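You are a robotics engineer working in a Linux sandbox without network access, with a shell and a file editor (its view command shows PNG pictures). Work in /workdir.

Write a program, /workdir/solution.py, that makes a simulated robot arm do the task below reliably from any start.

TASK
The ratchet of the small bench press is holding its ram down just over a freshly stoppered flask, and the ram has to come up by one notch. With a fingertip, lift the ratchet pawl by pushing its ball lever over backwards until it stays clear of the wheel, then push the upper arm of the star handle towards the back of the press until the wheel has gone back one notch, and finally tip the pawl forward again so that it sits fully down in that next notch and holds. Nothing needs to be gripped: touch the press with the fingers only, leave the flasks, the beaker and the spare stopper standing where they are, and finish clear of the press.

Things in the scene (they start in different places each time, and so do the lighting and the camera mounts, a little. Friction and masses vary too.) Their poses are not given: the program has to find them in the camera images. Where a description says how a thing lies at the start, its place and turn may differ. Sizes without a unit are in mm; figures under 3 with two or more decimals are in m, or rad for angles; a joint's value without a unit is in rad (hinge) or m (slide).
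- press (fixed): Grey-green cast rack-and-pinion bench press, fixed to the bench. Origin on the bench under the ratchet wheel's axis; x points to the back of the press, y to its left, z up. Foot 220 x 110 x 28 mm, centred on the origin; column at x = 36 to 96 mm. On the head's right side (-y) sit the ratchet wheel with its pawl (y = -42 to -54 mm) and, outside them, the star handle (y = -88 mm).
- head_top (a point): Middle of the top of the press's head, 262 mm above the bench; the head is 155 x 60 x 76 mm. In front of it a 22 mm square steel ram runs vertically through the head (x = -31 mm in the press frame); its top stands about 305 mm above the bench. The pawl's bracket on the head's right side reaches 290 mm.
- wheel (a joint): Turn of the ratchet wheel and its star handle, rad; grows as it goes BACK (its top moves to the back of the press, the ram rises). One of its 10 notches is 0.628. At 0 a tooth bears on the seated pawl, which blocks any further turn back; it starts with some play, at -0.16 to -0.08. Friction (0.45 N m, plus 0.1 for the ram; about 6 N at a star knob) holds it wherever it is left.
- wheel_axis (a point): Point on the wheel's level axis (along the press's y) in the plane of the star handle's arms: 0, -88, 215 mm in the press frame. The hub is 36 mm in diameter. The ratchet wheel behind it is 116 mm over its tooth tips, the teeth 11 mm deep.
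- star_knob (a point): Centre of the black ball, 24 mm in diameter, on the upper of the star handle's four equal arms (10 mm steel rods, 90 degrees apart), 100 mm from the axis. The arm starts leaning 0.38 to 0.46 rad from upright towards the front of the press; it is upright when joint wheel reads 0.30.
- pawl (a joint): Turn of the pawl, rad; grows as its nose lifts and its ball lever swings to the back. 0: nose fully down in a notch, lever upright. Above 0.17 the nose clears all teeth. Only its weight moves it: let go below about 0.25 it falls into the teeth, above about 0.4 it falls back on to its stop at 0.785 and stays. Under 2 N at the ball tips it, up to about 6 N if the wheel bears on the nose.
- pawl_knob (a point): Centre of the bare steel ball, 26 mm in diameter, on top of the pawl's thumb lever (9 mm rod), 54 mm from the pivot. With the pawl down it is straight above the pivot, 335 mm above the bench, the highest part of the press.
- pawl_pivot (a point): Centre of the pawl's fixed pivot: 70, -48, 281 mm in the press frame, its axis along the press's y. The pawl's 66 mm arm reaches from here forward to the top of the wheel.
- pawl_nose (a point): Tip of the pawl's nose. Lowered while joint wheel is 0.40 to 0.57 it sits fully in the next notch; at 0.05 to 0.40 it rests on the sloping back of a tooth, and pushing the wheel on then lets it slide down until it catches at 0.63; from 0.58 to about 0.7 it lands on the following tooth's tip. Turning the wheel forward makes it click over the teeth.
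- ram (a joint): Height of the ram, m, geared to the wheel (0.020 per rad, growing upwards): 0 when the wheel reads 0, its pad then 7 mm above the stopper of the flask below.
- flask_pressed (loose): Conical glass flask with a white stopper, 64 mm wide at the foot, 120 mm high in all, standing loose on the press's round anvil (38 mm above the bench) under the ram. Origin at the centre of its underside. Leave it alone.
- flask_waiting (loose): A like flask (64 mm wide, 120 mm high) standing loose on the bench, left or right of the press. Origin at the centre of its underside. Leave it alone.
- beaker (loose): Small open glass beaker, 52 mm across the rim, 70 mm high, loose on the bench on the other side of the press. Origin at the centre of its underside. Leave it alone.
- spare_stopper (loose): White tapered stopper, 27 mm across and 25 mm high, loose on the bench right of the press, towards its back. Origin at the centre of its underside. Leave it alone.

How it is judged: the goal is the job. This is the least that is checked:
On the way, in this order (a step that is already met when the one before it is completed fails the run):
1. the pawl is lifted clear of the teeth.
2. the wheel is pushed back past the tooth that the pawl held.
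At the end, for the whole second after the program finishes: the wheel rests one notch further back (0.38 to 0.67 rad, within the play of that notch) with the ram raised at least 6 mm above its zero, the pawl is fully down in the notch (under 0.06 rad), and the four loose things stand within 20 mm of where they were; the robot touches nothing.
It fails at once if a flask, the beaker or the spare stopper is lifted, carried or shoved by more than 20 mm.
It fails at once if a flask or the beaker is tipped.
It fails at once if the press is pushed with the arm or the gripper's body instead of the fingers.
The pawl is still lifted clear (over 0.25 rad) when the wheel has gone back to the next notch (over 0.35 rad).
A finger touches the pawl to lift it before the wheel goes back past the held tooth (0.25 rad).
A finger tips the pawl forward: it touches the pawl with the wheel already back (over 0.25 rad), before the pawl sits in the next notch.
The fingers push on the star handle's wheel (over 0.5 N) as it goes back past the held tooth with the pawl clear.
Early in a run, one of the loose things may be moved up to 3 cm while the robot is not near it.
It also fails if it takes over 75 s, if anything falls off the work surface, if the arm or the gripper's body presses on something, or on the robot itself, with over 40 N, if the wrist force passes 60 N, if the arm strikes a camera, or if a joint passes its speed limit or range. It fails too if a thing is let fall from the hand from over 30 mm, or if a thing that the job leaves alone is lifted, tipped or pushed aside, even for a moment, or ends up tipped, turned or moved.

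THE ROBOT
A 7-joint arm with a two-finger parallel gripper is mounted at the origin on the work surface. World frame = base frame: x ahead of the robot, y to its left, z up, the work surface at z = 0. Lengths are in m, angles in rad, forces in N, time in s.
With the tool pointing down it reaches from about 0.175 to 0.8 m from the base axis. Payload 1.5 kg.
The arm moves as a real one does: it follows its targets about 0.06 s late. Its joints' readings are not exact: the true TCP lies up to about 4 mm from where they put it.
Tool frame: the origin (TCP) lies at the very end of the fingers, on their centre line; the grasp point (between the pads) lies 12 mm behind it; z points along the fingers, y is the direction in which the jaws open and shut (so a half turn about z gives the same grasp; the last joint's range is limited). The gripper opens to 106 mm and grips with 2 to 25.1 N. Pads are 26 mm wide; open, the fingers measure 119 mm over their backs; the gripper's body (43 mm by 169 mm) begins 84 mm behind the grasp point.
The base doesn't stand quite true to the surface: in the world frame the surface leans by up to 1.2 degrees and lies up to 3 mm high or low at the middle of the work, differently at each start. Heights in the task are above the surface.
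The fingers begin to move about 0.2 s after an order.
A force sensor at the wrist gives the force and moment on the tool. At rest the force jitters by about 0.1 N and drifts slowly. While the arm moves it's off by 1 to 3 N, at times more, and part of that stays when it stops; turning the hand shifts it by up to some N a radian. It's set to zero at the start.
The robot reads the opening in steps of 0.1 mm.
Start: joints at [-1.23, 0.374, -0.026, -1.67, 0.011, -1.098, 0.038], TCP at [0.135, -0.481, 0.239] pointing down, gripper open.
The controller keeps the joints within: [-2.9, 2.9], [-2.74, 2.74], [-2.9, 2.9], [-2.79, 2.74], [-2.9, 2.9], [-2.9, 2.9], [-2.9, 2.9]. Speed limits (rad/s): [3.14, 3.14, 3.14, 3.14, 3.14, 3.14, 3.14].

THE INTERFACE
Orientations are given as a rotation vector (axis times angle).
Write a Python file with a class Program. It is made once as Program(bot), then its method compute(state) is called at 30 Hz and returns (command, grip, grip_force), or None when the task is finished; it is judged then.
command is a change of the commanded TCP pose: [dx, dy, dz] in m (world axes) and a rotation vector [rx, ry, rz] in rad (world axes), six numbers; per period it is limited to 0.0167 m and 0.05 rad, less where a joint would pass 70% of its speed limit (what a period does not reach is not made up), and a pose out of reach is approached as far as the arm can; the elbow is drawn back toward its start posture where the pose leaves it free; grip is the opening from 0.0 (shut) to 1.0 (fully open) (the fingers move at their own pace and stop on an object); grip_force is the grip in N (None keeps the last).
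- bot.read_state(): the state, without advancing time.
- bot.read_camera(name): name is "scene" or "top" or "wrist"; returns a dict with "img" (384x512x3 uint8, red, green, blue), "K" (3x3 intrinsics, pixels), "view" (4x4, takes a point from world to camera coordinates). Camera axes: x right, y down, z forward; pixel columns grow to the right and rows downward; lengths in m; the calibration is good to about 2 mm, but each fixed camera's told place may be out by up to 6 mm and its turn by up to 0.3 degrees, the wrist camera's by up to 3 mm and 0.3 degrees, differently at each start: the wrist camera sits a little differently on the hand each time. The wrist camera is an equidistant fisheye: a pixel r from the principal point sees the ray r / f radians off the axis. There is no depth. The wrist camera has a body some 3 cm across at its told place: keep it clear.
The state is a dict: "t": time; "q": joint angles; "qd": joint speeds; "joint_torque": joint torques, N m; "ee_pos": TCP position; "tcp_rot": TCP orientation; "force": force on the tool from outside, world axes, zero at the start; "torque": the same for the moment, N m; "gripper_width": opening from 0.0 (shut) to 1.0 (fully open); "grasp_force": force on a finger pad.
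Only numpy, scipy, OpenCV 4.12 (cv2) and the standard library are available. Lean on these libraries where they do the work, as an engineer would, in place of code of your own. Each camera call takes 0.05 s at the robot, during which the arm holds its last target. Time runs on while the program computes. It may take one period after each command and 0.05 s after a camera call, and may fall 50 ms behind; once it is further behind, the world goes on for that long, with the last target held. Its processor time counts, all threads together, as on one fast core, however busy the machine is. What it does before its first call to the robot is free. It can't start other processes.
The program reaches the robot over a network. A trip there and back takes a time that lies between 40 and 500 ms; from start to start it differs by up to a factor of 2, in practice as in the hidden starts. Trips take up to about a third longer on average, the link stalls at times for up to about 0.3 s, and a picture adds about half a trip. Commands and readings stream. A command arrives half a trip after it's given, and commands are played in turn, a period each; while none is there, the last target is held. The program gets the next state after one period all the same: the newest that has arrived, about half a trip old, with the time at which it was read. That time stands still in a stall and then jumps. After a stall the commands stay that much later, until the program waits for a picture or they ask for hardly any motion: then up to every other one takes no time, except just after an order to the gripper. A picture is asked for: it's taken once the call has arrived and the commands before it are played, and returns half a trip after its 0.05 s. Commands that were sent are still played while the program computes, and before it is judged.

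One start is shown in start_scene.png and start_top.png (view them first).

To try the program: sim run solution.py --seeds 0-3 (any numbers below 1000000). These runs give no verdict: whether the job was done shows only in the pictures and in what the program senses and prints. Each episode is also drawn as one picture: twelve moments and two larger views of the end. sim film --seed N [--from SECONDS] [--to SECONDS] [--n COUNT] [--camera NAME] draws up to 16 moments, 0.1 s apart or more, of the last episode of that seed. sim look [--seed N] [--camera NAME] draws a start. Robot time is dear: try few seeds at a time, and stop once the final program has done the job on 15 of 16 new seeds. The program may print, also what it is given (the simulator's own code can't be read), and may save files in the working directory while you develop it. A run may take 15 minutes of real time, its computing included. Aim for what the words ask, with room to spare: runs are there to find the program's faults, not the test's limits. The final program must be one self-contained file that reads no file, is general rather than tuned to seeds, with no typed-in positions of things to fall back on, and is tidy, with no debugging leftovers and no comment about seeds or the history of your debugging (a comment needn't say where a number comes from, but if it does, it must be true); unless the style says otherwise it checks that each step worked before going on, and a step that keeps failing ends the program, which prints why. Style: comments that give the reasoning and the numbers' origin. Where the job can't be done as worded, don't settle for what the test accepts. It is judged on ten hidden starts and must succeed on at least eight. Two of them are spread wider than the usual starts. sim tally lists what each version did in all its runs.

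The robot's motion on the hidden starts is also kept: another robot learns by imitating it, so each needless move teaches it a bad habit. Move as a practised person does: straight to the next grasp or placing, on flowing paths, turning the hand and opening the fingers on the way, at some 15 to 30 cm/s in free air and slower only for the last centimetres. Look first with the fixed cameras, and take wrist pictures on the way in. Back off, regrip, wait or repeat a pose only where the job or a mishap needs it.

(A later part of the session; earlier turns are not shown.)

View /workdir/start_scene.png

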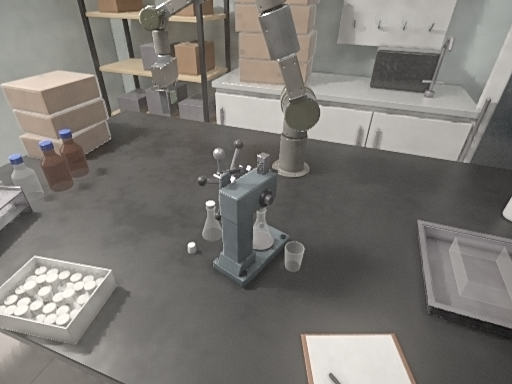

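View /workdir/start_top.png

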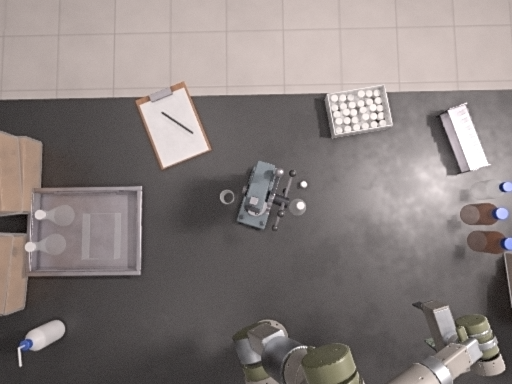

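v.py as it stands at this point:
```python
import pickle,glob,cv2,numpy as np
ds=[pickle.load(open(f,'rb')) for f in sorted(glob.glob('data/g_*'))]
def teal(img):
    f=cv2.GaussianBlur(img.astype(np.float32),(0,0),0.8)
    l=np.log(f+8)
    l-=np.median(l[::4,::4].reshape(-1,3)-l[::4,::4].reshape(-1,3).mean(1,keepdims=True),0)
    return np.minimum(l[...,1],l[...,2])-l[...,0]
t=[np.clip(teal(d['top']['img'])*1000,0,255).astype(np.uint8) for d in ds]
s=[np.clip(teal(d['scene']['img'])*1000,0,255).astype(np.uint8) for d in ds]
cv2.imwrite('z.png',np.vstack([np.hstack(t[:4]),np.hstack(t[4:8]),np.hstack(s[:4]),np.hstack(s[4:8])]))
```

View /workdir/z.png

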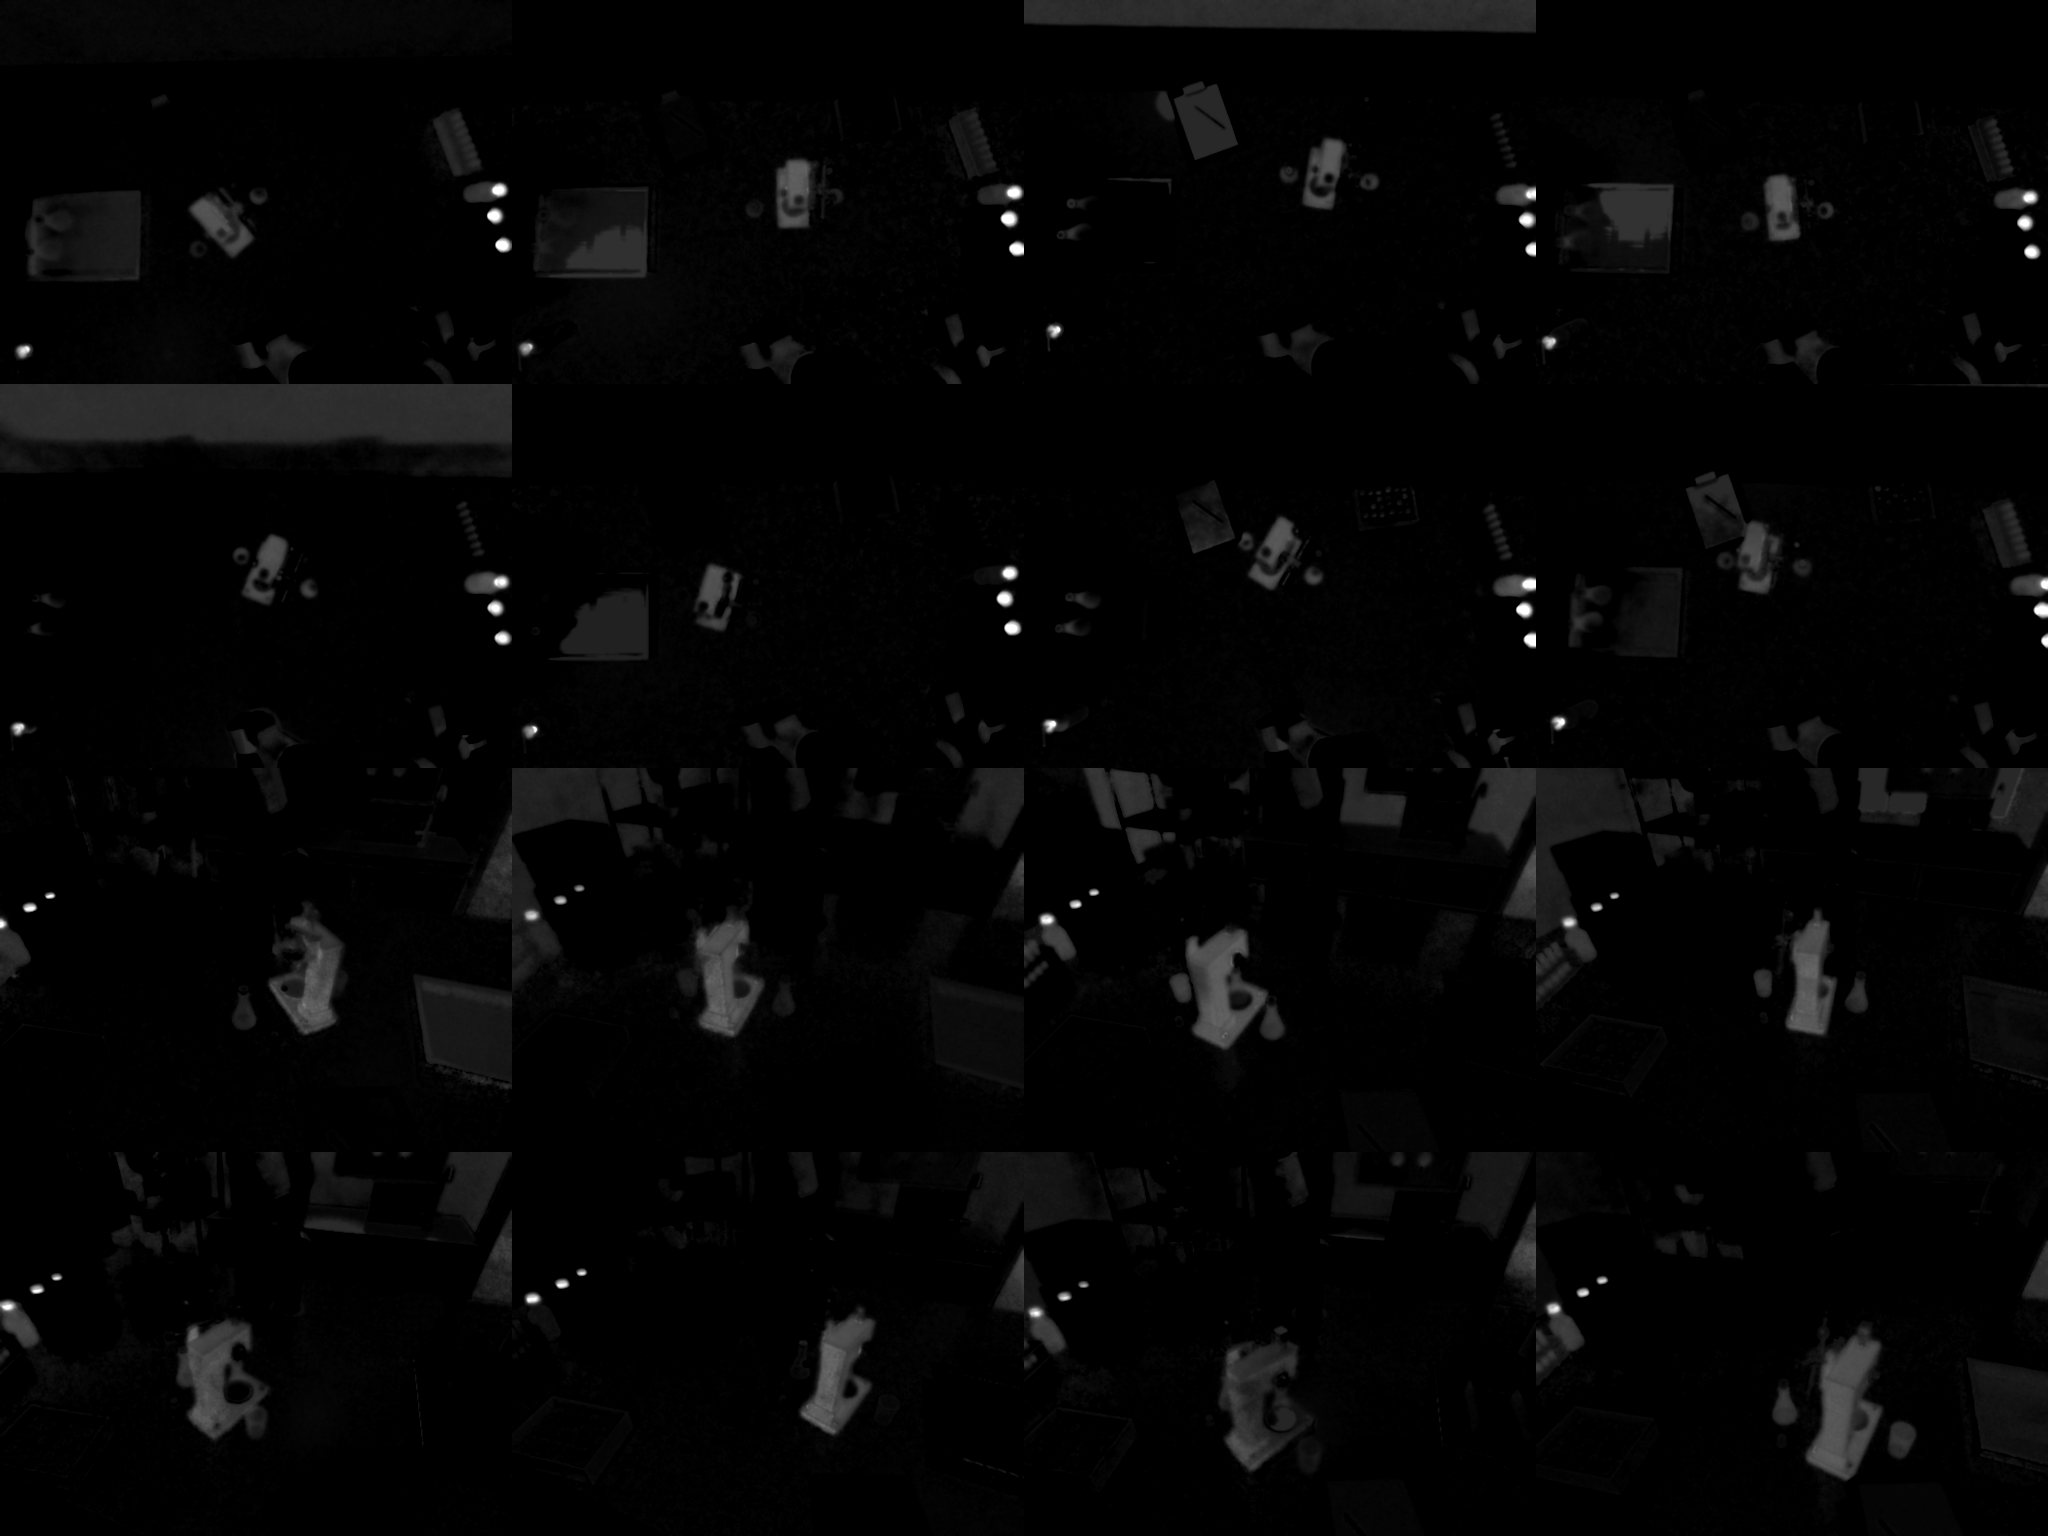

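```bash
cd /workdir; cat > coarse.py <<'E'
import cv2,numpy as np,itertools
from scipy.optimize import minimize
from scipy.spatial.transform import Rotation as R
BOXES=np.array([[[-110,-55,0],[110,55,28]],[[36,-28,28],[96,28,186]],[[-59,-30,186],[96,30,262]]])/1000
CORN=np.array([list(itertools.product(*b.T)) for b in BOXES])
def teal(img):
    l=np.log(cv2.GaussianBlur(img,(0,0),0.8).astype(np.float32)+8)
    t=np.minimum(l[...,1],l[...,2])-l[...,0]
    return t-np.median(t[::4,::4])
def proj(c,P):
    p=P@c['view'][:3,:3].T+c['view'][:3,3]
    return p[...,:2]/p[...,2:]*np.diag(c['K'])[:2]+c['K'][:2,2]
def back(c,uv,z):
    T=np.linalg.inv(c['view']);d=T[:3,:3]@np.linalg.solve(c['K'],[*uv,1])
    return T[:3,3]+d*(z-T[2,3])/d[2]
def place(p,P):
    c,s=np.cos(p[2]),np.sin(p[2])
    return P@np.array([[c,s,0],[-s,c,0],[0,0,1]])+[p[0],p[1],0]
def coarse(top,scene):
    cams=[top,scene];ts=[teal(c['img']) for c in cams]
    n,lab,stats,cen=cv2.connectedComponentsWithStats((ts[0]>0.08).astype(np.uint8))
    best=max((i for i in range(1,n) if 0.2<back(top,cen[i],.15)[0]<.9 and abs(back(top,cen[i],.15)[1])<.4),key=lambda i:stats[i,4])
    c0=back(top,cen[best],.15)
    ws=[]
    for c,t in zip(cams,ts):
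        u=proj(c,c0).astype(int);o=np.maximum(u-90,0)
        w=t[o[1]:u[1]+90,o[0]:u[0]+90]
        ws.append((o,np.clip((w-.06)/.04,-1,1)))
    def cost(p):
        s=0
        for c,(o,w) in zip(cams,ws):
            m=np.zeros(w.shape,np.uint8)
            for uv in proj(c,place(p,CORN)):
                cv2.fillConvexPoly(m,cv2.convexHull(((uv-o)*16).astype(np.int32)),255,cv2.LINE_AA,4)
            s-=float((m*w).sum())/255
        return s
    def polish(p,n): return minimize(cost,p,method='Nelder-Mead',options=dict(initial_simplex=np.vstack([p,p+np.diag([.015,.015,.15])]),maxfev=n,xatol=5e-4,fatol=1))
    st=sorted((np.array([c0[0],c0[1],a]) for a in np.radians(np.arange(-90,91,15))),key=cost)
    r=min((polish(p,40) for p in st[:3]),key=lambda r:r.fun)
    r=polish(r.x,80)
    return r.x,r.fun
if __name__=='__main__':
    import pickle,glob,time
    t=[];s=[]
    for f in sorted(glob.glob('data/g_*')):
        d=pickle.load(open(f,'rb'));t0=time.time();p,fun=coarse(d['top'],d['scene']);print(p,fun,time.time()-t0)
        for c,L in((d['top'],t),(d['scene'],s)):
            im=cv2.resize(c['img'][...,::-1],None,fx=3,fy=3,interpolation=cv2.INTER_CUBIC)
            for uv in proj(c,place(p,CORN)):
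                cv2.polylines(im,[cv2.convexHull(((uv+.5)*3).astype(np.int32))],True,(0,255,0))
            for uv in proj(c,place(p,np.array([[.07,-.048,.335],[-.041,-.088,.306]]))):cv2.circle(im,tuple(((uv+.5)*3).astype(int)),3,(0,0,255),-1)
            u=(proj(c,place(p,np.array([0,0,.17])))*3).astype(int)
            L.append(im[u[1]-225:u[1]+225,u[0]-225:u[0]+225])
    cv2.imwrite('z.png',np.vstack([np.hstack(t[:4]),np.hstack(t[4:8]),np.hstack(s[:4]),np.hstack(s[4:8])]))
E
python3 coarse.py
```

View /workdir/z.png

```text
[0.44442378 0.15494789 0.6326047 ] -3403.649448529412 0.032497406005859375
[ 0.54077424 -0.0758267   0.02780672] -4307.036764705882 0.02393627166748047
[ 0.60014482 -0.10587312 -0.11365736] -4722.675367647059 0.02471923828125
[0.49958851 0.05898803 0.14092146] -3614.644117647059 0.02746105194091797
[ 0.58507056 -0.02183219 -0.34447624] -3410.4054381127453 0.027350664138793945
[ 0.4722386   0.20586203 -0.27390109] -3456.9082720588235 0.026230812072753906
[0.64630895 0.00650389 0.46333562] -695.1510876225491 0.02807903289794922
[ 0.60844899  0.17704175 -0.16051769] -5053.905392156863 0.026535511016845703
```

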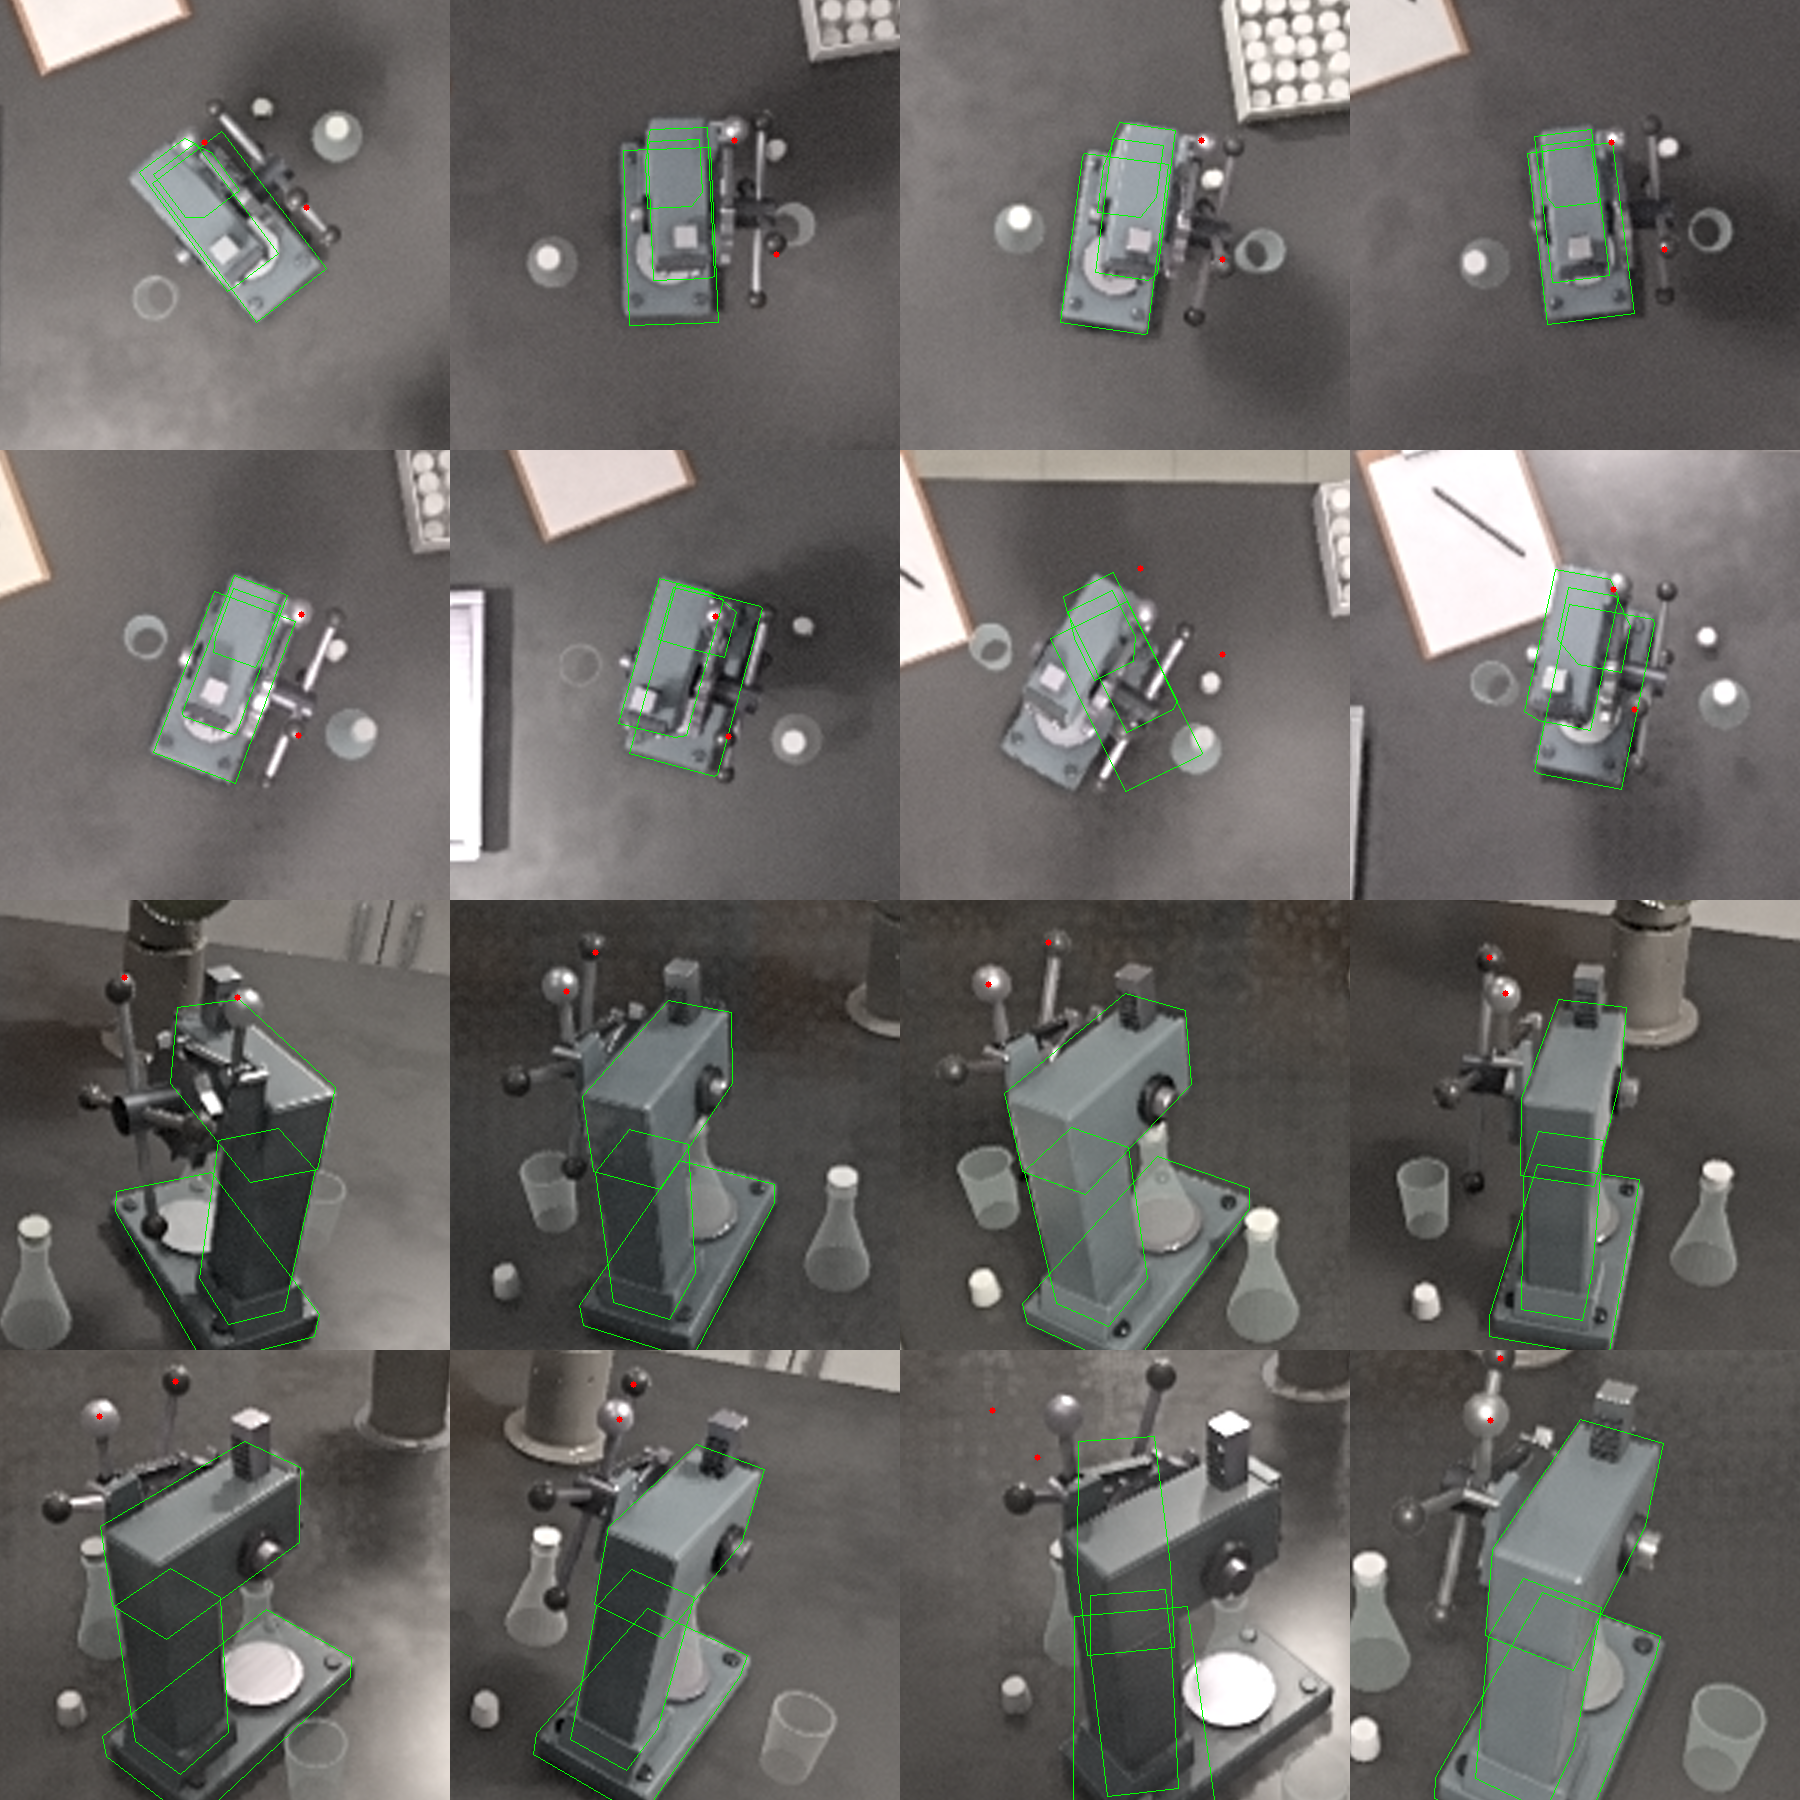

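```bash
cd /workdir; sed -i 's|np.clip((w-.06)/.04,-1,1)|np.clip((w-.03)/.06,-.5,1)|' coarse.py; python3 coarse.py
sed '/^if __name__/,$d' coarse.py > fly.py; cat >> fly.py <<'E'
import pickle,time
class Program:
    def __init__(s,bot):
        s.bot=bot;s.g=s.run()
    def compute(s,st):
        s.st=st
        return next(s.g,None)
    def move(s,p,r,T):
        n=int(T*30);p0=s.p.copy();r0=s.r;dr=(r*r0.inv()).as_rotvec();u0=0
        for i in range(1,n+1):
            u=i/n;u=u**3*(10-15*u+6*u*u)
            yield np.r_[(p-p0)*(u-u0),dr*(u-u0)],0.,10.
            s.log.append((s.st,p0+(p-p0)*u))
            u0=u
        s.p=p;s.r=r
        for i in range(5): yield np.zeros(6),0.,10.
    def run(s):
        b=s.bot;s.log=[]
        top,sc=b.read_camera('top'),b.read_camera('scene')
        p,f=coarse(top,sc);print(p,f)
        s.p=s.st['ee_pos'].copy();s.r=R.from_rotvec(s.st['tcp_rot'])
        r=R.from_euler('z',p[2])*R.from_matrix([[0,-1,0],[-1,0,0],[0,0,-1]])
        out=[]
        yield from s.move(place(p,np.array([-.05,-.25,.39])),r,2.5)
        for P in ([.04,-.048,.40],[.04,-.048,.365],[-.075,-.088,.35],[-.08,-.088,.305],[-.08,-.088,.38],[.14,-.048,.38]):
            yield from s.move(place(p,np.array(P)),r,1.2)
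            d={n:b.read_camera(n) for n in ('wrist','scene','top')};d['st']=b.read_state();out.append(d)
            print(s.p-d['st']['ee_pos'],d['st']['q'],d['st']['force'],d['st']['gripper_width'])
        pickle.dump(dict(p=p,top=top,scene=sc,out=out,log=s.log),open(f'data/f_{int(time.time()*1000)}.pkl','wb'))
E
sim run fly.py --seeds 0-1
```

```text
[0.44657229 0.15550489 0.6864828 ] -5572.777083333333 0.02461409568786621
[ 0.54466015 -0.07504385 -0.01661919] -5894.644730392157 0.023972034454345703
[ 0.62446917 -0.14321624  1.08214283] -4452.887254901961 0.022275447845458984
[0.50142126 0.06063699 0.10446756] -4876.557230392157 0.02297210693359375
[ 0.58690822 -0.02079114 -0.37480915] -5990.206127450981 0.02149057388305664
[ 0.47348762  0.20745208 -0.31869182] -5342.6329656862745 0.021650075912475586
[ 0.64376668  0.06274018 -0.51767883] -5640.716544117647 0.023885726928710938
[ 0.61047934  0.17734963 -0.20434757] -7111.905208333334 0.024363279342651367
seed 0: ran (15.8 s)
  peaks (forces smoothed over 0.04 s; joint_speed as a share of its limit): {'wrist_N': 0.85, 'joint_speed': 0.39}
  printed:
    [ 0.54466015 -0.07504385 -0.01661919] -5894.644730392157
    [ 5.76833433e-05  3.82721559e-03 -2.55221569e-03] [-0.28592819  0.46177992  0.20477893 -1.06836433 -0.0987052  -1.6207395
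      1.48114388] [ 0.17223082 -0.12385615 -0.13117932] 0.004906586148329873
    [ 0.00023989  0.00358734 -0.0022459 ] [-0.26299189  0.46978981  0.15863781 -1.1514513  -0.0793505  -1.52727642
      1.46991882] [ 0.33171117  0.00603874 -0.03125149] 0.004906586148329873
    [-3.37270945e-05  3.63674408e-03 -2.54016281e-03] [-0.31114958  0.27407535  0.03264291 -1.48408466 -0.01677023 -1.3831307
      1.3111028 ] [ 0.28213688 -0.00395703 -0.00664161] 0.004906586148329873
    [ 0.00010223  0.00361372 -0.00243127] [-0.29179761  0.2940854   0.00334761 -1.58322651 -0.00915924 -1.2642091
      1.30185534] [ 0.34008869 -0.08693037  0.31916674] 0.004906586148329873
    [-3.90324358e-05  3.63476316e-03 -2.52842530e-03] [-0.30172449  0.25806954  0.01648399 -1.42483903 -0.01188081 -1.45849437
      1.30326909] [ 0.38201098  0.08783039 -0.26777583] 0.004906586148329873
    [-0.00019553  0.00362625 -0.0027558 ] [-0.23097942  0.738896    0.24876091 -0.63688149 -0.1781411  -1.7790102
      1.50534941] [ 0.23323435 -0.03655194 -0.05744983] 0.004906586148329873
seed 1: ran (14.7 s)
  peaks (forces smoothed over 0.04 s; joint_speed as a share of its limit): {'wrist_N': 3.79, 'joint_speed': 0.27}
  printed:
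    [0.44657229 0.15550489 0.6864828 ] -5572.777083333333
    [ 0.00078783  0.0007202  -0.00017704] [ 0.12423236  0.28359408  0.27639419 -1.33823482 -0.0775718  -1.53186397
      1.27844894] [ 0.30920581  0.16639237 -0.27077874] 0.004906586148329873
    [ 9.36937424e-04  3.02007034e-04 -3.80241258e-06] [ 0.19750755  0.30829519  0.17429062 -1.39822232 -0.05410208 -1.44162873
      1.25498205] [-0.00363179  0.35930448  0.20227241] 0.004906586148329873
    [1.08520415e-03 3.48407198e-04 1.50149478e-05] [ 0.13185738  0.17246066  0.01407402 -1.62180921 -0.00374825 -1.34907617
      1.03080441] [0.60274912 0.37248592 0.24021043] 0.004906586148329873
    [1.06546464e-03 3.22655013e-04 3.51258335e-05] [ 0.15974731  0.20007418 -0.02620572 -1.71510087  0.00409367 -1.22840655
      1.01689947] [0.43792594 0.37643027 0.28279459] 0.004906586148329873
    [ 0.00086403  0.00043302 -0.00025254] [ 0.158172    0.1604381  -0.02443111 -1.55506033  0.00258729 -1.42745457
      1.01839247] [ 0.31689596  0.3098786  -0.13138832] 0.004906586148329873
    [ 7.74793186e-04  7.24681017e-05 -1.55021733e-04] [ 0.29333247  0.52527728  0.16401994 -1.02577749 -0.08298656 -1.59796521
      1.31736924] [0.33912443 0.56271815 0.04968339] 0.004906586148329873
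seed 0 drawn, picture: /workdir/pics/film_10_0.png
seed 1 drawn, picture: /workdir/pics/film_10_1.png
2 run
```

```bash
cd /workdir; cat > v.py <<'E'
import pickle,glob,cv2,numpy as np
ds=[pickle.load(open(f,'rb')) for f in sorted(glob.glob('data/f_*'))]
w=[o['wrist']['img'][...,::-1] for d in ds for o in d['out']]
cv2.imwrite('z.png',np.vstack([np.hstack(w[i:i+3]) for i in range(0,12,3)]))
w=[cv2.resize(o['scene']['img'][0:200,130:380,::-1],None,fx=3,fy=3,interpolation=cv2.INTER_CUBIC) for d in ds for o in d['out'][1:4:2]]
cv2.imwrite('z2.png',np.vstack([np.hstack(w[i:i+2]) for i in range(0,4,2)]))
for d in ds:
  for st,p in d['log'][::6][:25]: print(round(st['t'],2),np.round((p-st['ee_pos'])*1000,1),np.round(st['force'],1))
E
python3 v.py
```

View /workdir/z.png

View /workdir/z2.png

View /workdir/pics/film_10_0.png

```text
0.26 [-0.1  0.  -0. ] [ 0.   0.1 -0.2]
0.45 [2.9 2.9 0.8] [-0.4  0.   0. ]
0.65 [10.8 10.2  2.8] [-0.3 -0.1 -1.3]
0.85 [19.1 17.8  5.9] [-1.2 -0.9 -0.9]
1.05 [27.2 25.7  8.5] [-2.1 -0.6  1.7]
1.26 [31.1 29.2  9.4] [-0.2  1.3 -0.6]
1.45 [37.6 33.2 12.1] [ 2.6  1.8 -1.2]
1.65 [51.5 45.6 16.1] [-4.9 -0.5 -1.7]
1.86 [41.1 36.2 12.1] [-0.2  1.2  4.9]
2.05 [34.6 29.6 10.3] [-0.2  0.9  0.6]
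2.25 [23.5 18.8  6.9] [ 2.7  1.2 -0.9]
2.45 [12.3  8.1  3.5] [ 0.3 -0.7  0.5]
2.65 [3.5 0.4 0.7] [0.7 0.9 0.6]
3.02 [ 0.4  3.1 -0.2] [ 0.1  0.5 -0.2]
3.22 [-5.8 24.2  1.3] [ 1.4 -0.4 -0.7]
3.42 [-11.2  43.6   1.8] [ 2.3 -0.2  1.5]
3.62 [-12.1  47.3   1.2] [ 0.9 -0.5 -2.1]
3.82 [-7.6 30.6  0.1] [ 1.4  0.7 -0.5]
4.02 [-1.   6.5 -0.7] [-0.4  1.1 -0.8]
4.79 [ 0.8  0.5 -0.6] [0.  0.3 0.1]
4.99 [ 0.6  0.2 -3.7] [-0.  -0.1  0.4]
5.19 [ 0.5  0.1 -6.1] [0.4 0.2 1.1]
5.39 [ 0.8  0.2 -6. ] [-0.5  0.1 -0.7]
5.59 [ 0.9  0.3 -3.8] [ 0.6  0.8 -0.2]
5.79 [ 0.9  0.3 -0.9] [ 0.2  0.3 -0.2]
0.34 [-0. -0.  0.] [-0.1  0.1  0.2]
0.53 [2.5 1.1 1.1] [-0.1  0.1 -0.2]
0.74 [10.   6.2  2.8] [-1.4 -0.4 -0.3]
0.94 [19.4 11.2  5.9] [-1.  -1.2 -1.2]
1.14 [28.2 15.1  9.7] [-0.   0.8 -0. ]
1.34 [35.  18.  12.6] [-1.2  0.9 -2.3]
1.54 [38.6 19.5 14. ] [-0.9  1.7 -0.2]
1.74 [38.2 19.3 12.9] [0.5 0.6 0.4]
1.94 [34.1 17.3 11.4] [ 2.3 -0.3 -0.6]
2.14 [26.8 14.   8.6] [-1.1  1.4  0.3]
2.34 [17.6  9.9  5. ] [ 0.9  1.1 -0. ]
2.55 [7.7 5.7 0.9] [ 0.2  0.1 -0. ]
2.74 [ 1.9  4.  -1.6] [ 0.5  0.6 -1. ]
3.11 [ 1.3  6.2 -2.5] [ 0.6  0.3 -0.1]
3.31 [10.1 26.4 -1.3] [ 0.9 -1.8 -0.3]
3.51 [19.2 45.1 -0.6] [ 1.1 -0.1 -1.5]
3.71 [20.5 47.4 -0.2] [-0.1 -2.   0.2]
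3.91 [13.7 31.2 -1.7] [ 1.7  0.4 -0.9]
4.12 [ 3.   7.7 -2.2] [ 1.1 -0.4  0.1]
5.02 [ 0.   3.7 -2.9] [ 0.2 -0.2 -0.2]
5.22 [-0.3  3.7 -6.9] [ 0.5 -0.6  0.1]
5.42 [-0.3  3.7 -9.9] [ 0.   0.5 -0.8]
5.62 [ -0.1   3.6 -10.2] [-0.2  0.5  0.3]
5.82 [ 0.   3.6 -7.6] [ 0.4 -0.4  0.2]
6.02 [ 0.   3.6 -3.8] [0.3 0.2 0.1]
```

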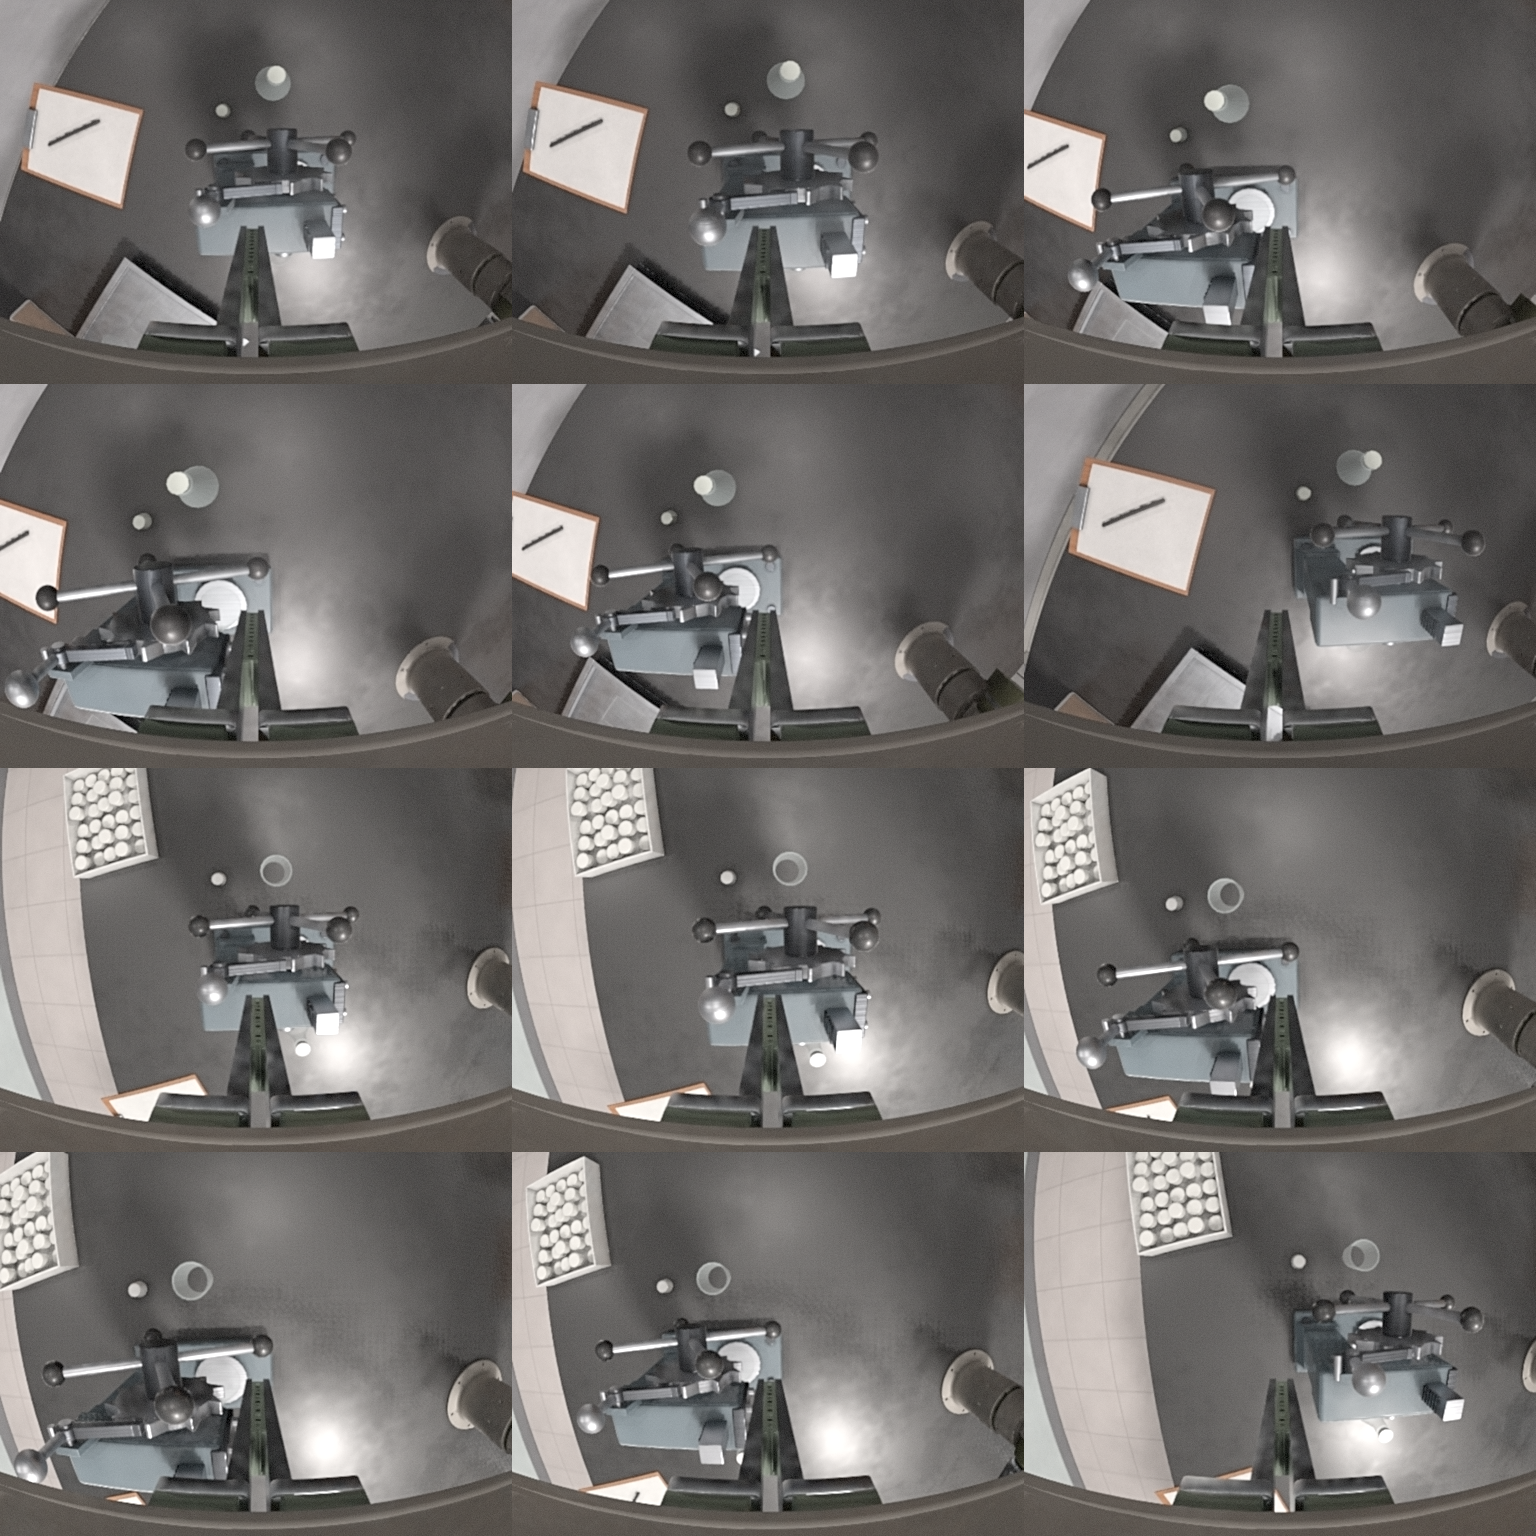

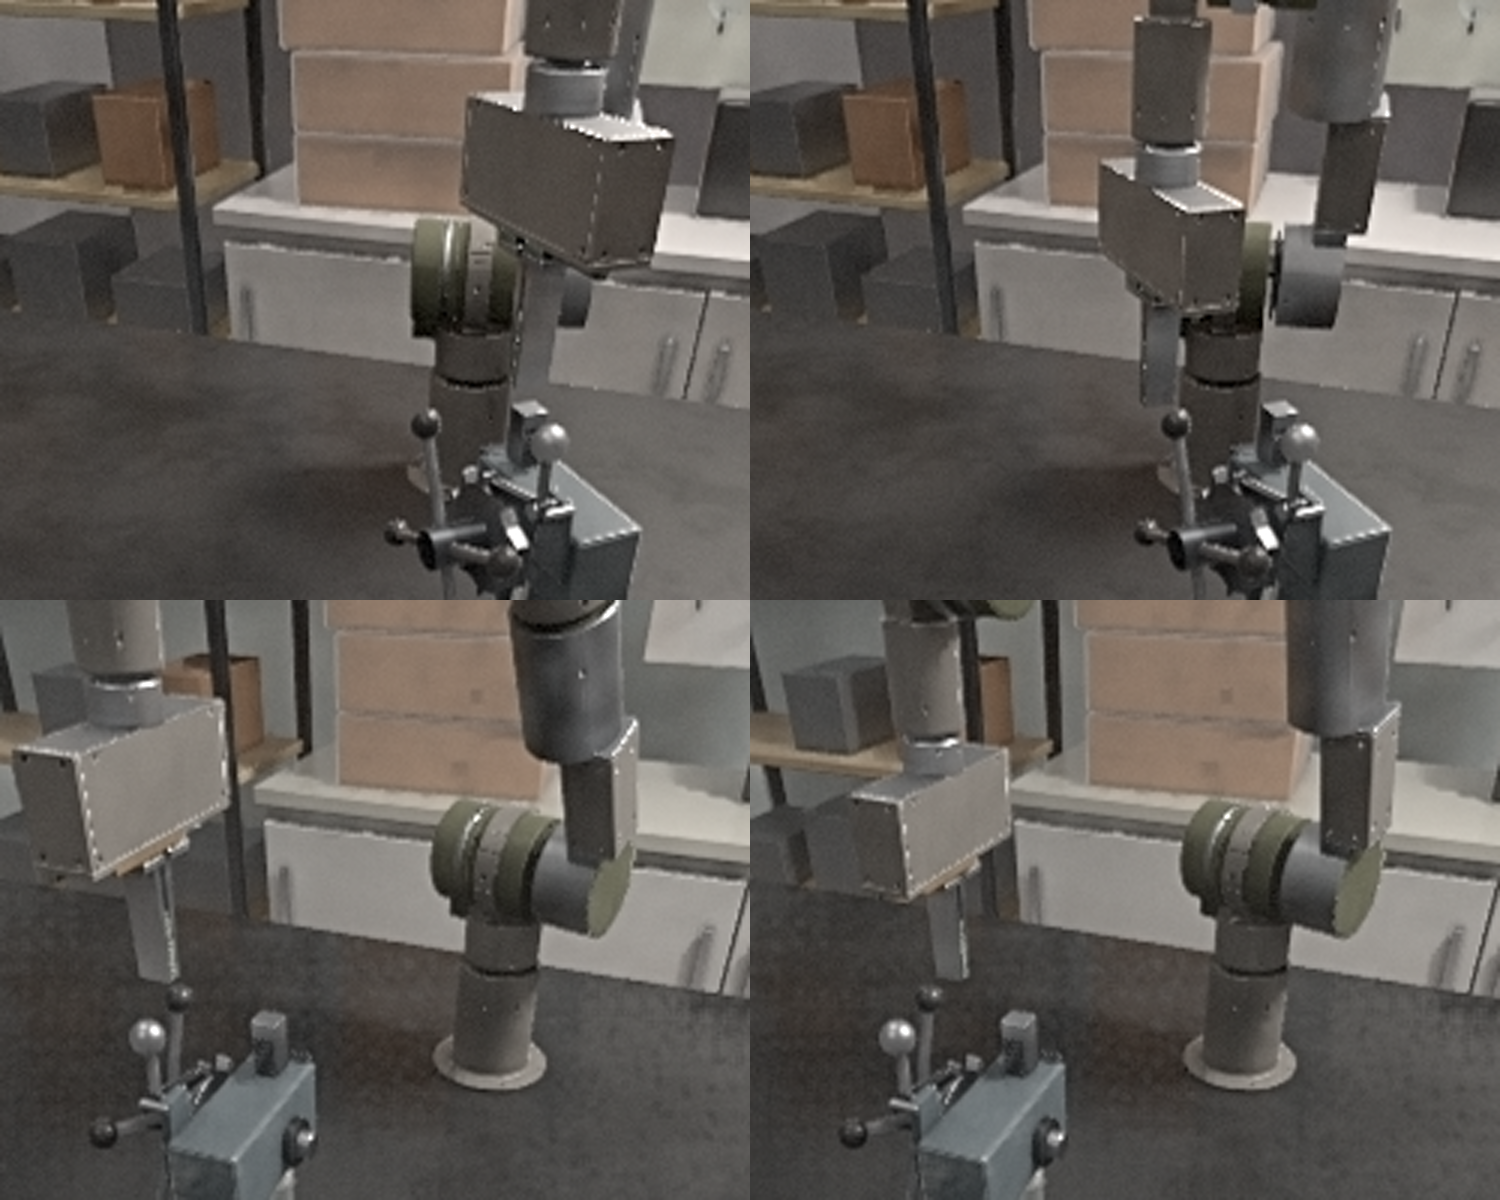

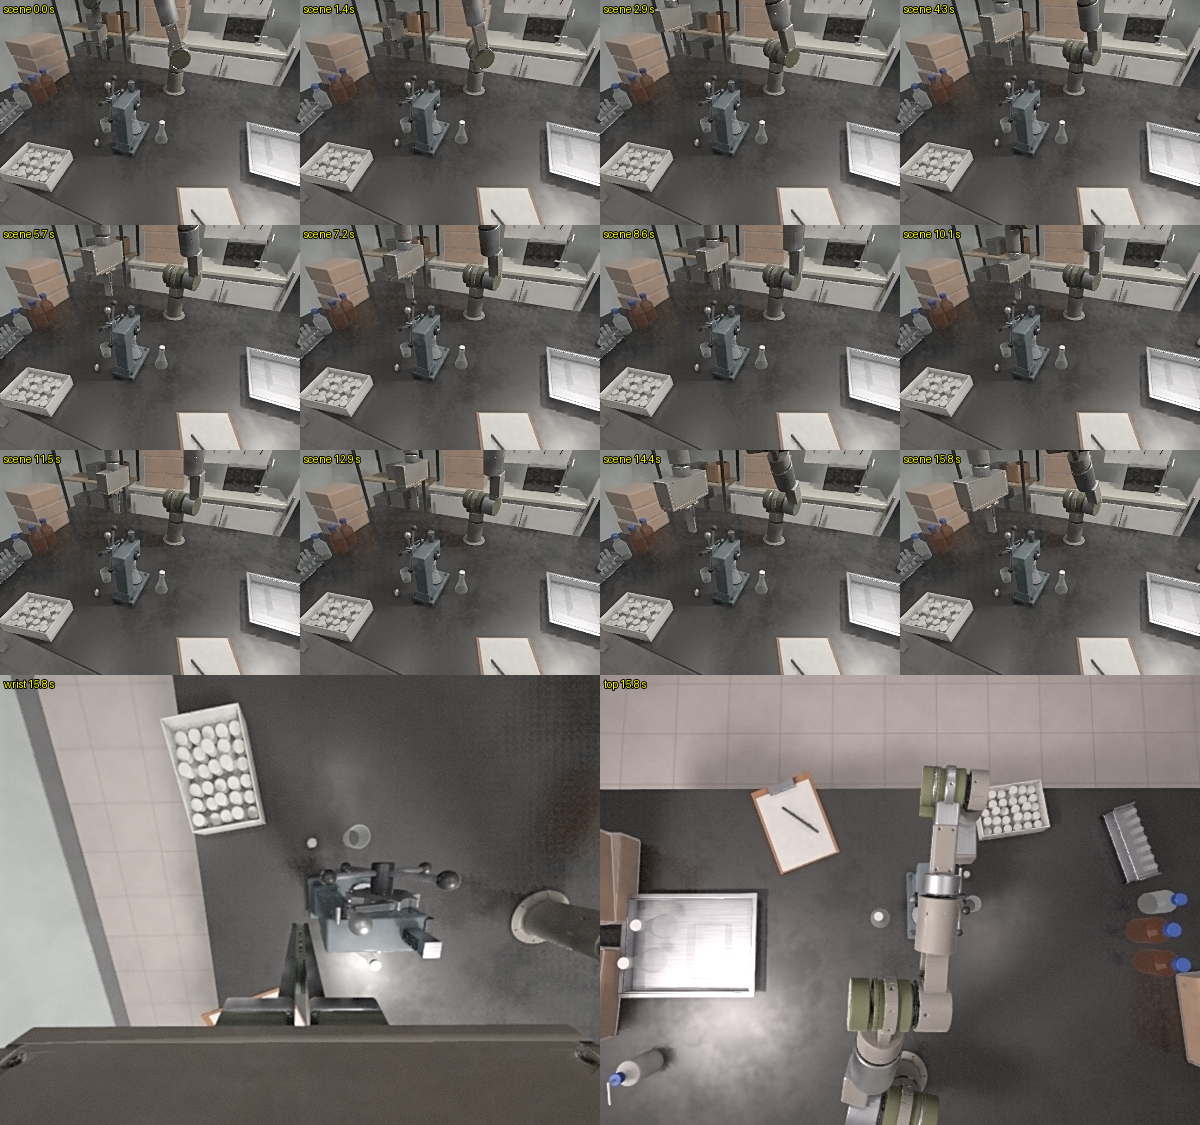

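```bash
cd /workdir; cat > kin.py <<'E'
import pickle,glob,numpy as np
from scipy.spatial.transform import Rotation as R
from scipy.optimize import least_squares
np.set_printoptions(precision=4,suppress=True)
ds=[pickle.load(open(f,'rb')) for f in sorted(glob.glob('data/f_*'))]
S=[s for d in ds for s,_ in d['log']]
Q=np.array([s['q'] for s in S]);P=np.array([s['ee_pos'] for s in S]);RR=R.from_rotvec([s['tcp_rot'] for s in S])
import itertools
def rots(Q,sg):
    r=R.identity(len(Q));L=[]
    for i,a in enumerate('zyzyzyz'):
        r=r*R.from_euler(a,Q[:,i]*sg[i]);L.append(r)
    return L
b=[]
for sg in itertools.product([1,-1],repeat=7):
    e=rots(Q,sg)[-1].inv()*RR;m=e.mean();b.append(((e*m.inv()).magnitude().mean(),sg,m.as_rotvec()))
b.sort(key=lambda x:x[0]);print(b[:3])
L=rots(Q,b[0][1])
A=np.concatenate([np.tile(np.array([[0],[0],[1.]]),(len(Q),1,1)),L[0].as_matrix()[:,:,:2],L[2].as_matrix(),L[4].as_matrix(),L[6].as_matrix()],2)
x,res,rk,sv=np.linalg.lstsq(A.reshape(-1,A.shape[2]),P.ravel(),rcond=1e-5);print(x,sv,np.abs(A@x-P).max())
E
python3 kin.py
```

```text
[(np.float64(4.3302006878741993e-16), (1, 1, 1, -1, 1, -1, 1), array([ 0.    , -0.    ,  3.1416])), (np.float64(0.007495969530727757), (1, -1, 1, 1, 1, 1, 1), array([-0.0101, -0.0045,  3.1416])), (np.float64(0.07391928860859154), (1, -1, 1, 1, -1, 1, 1), array([0.105 , 0.0365, 3.1369]))]
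[ 0.2866  0.      0.0971  0.     -0.0745  0.4666  0.     -0.0465  0.3727
 -0.      0.      0.3136] [48.0729 47.5284 47.3607  8.4047  8.0483  3.9203  3.3759  2.3319  1.5858
  0.868   0.3391  0.0561] 1.3877787807814457e-15
```

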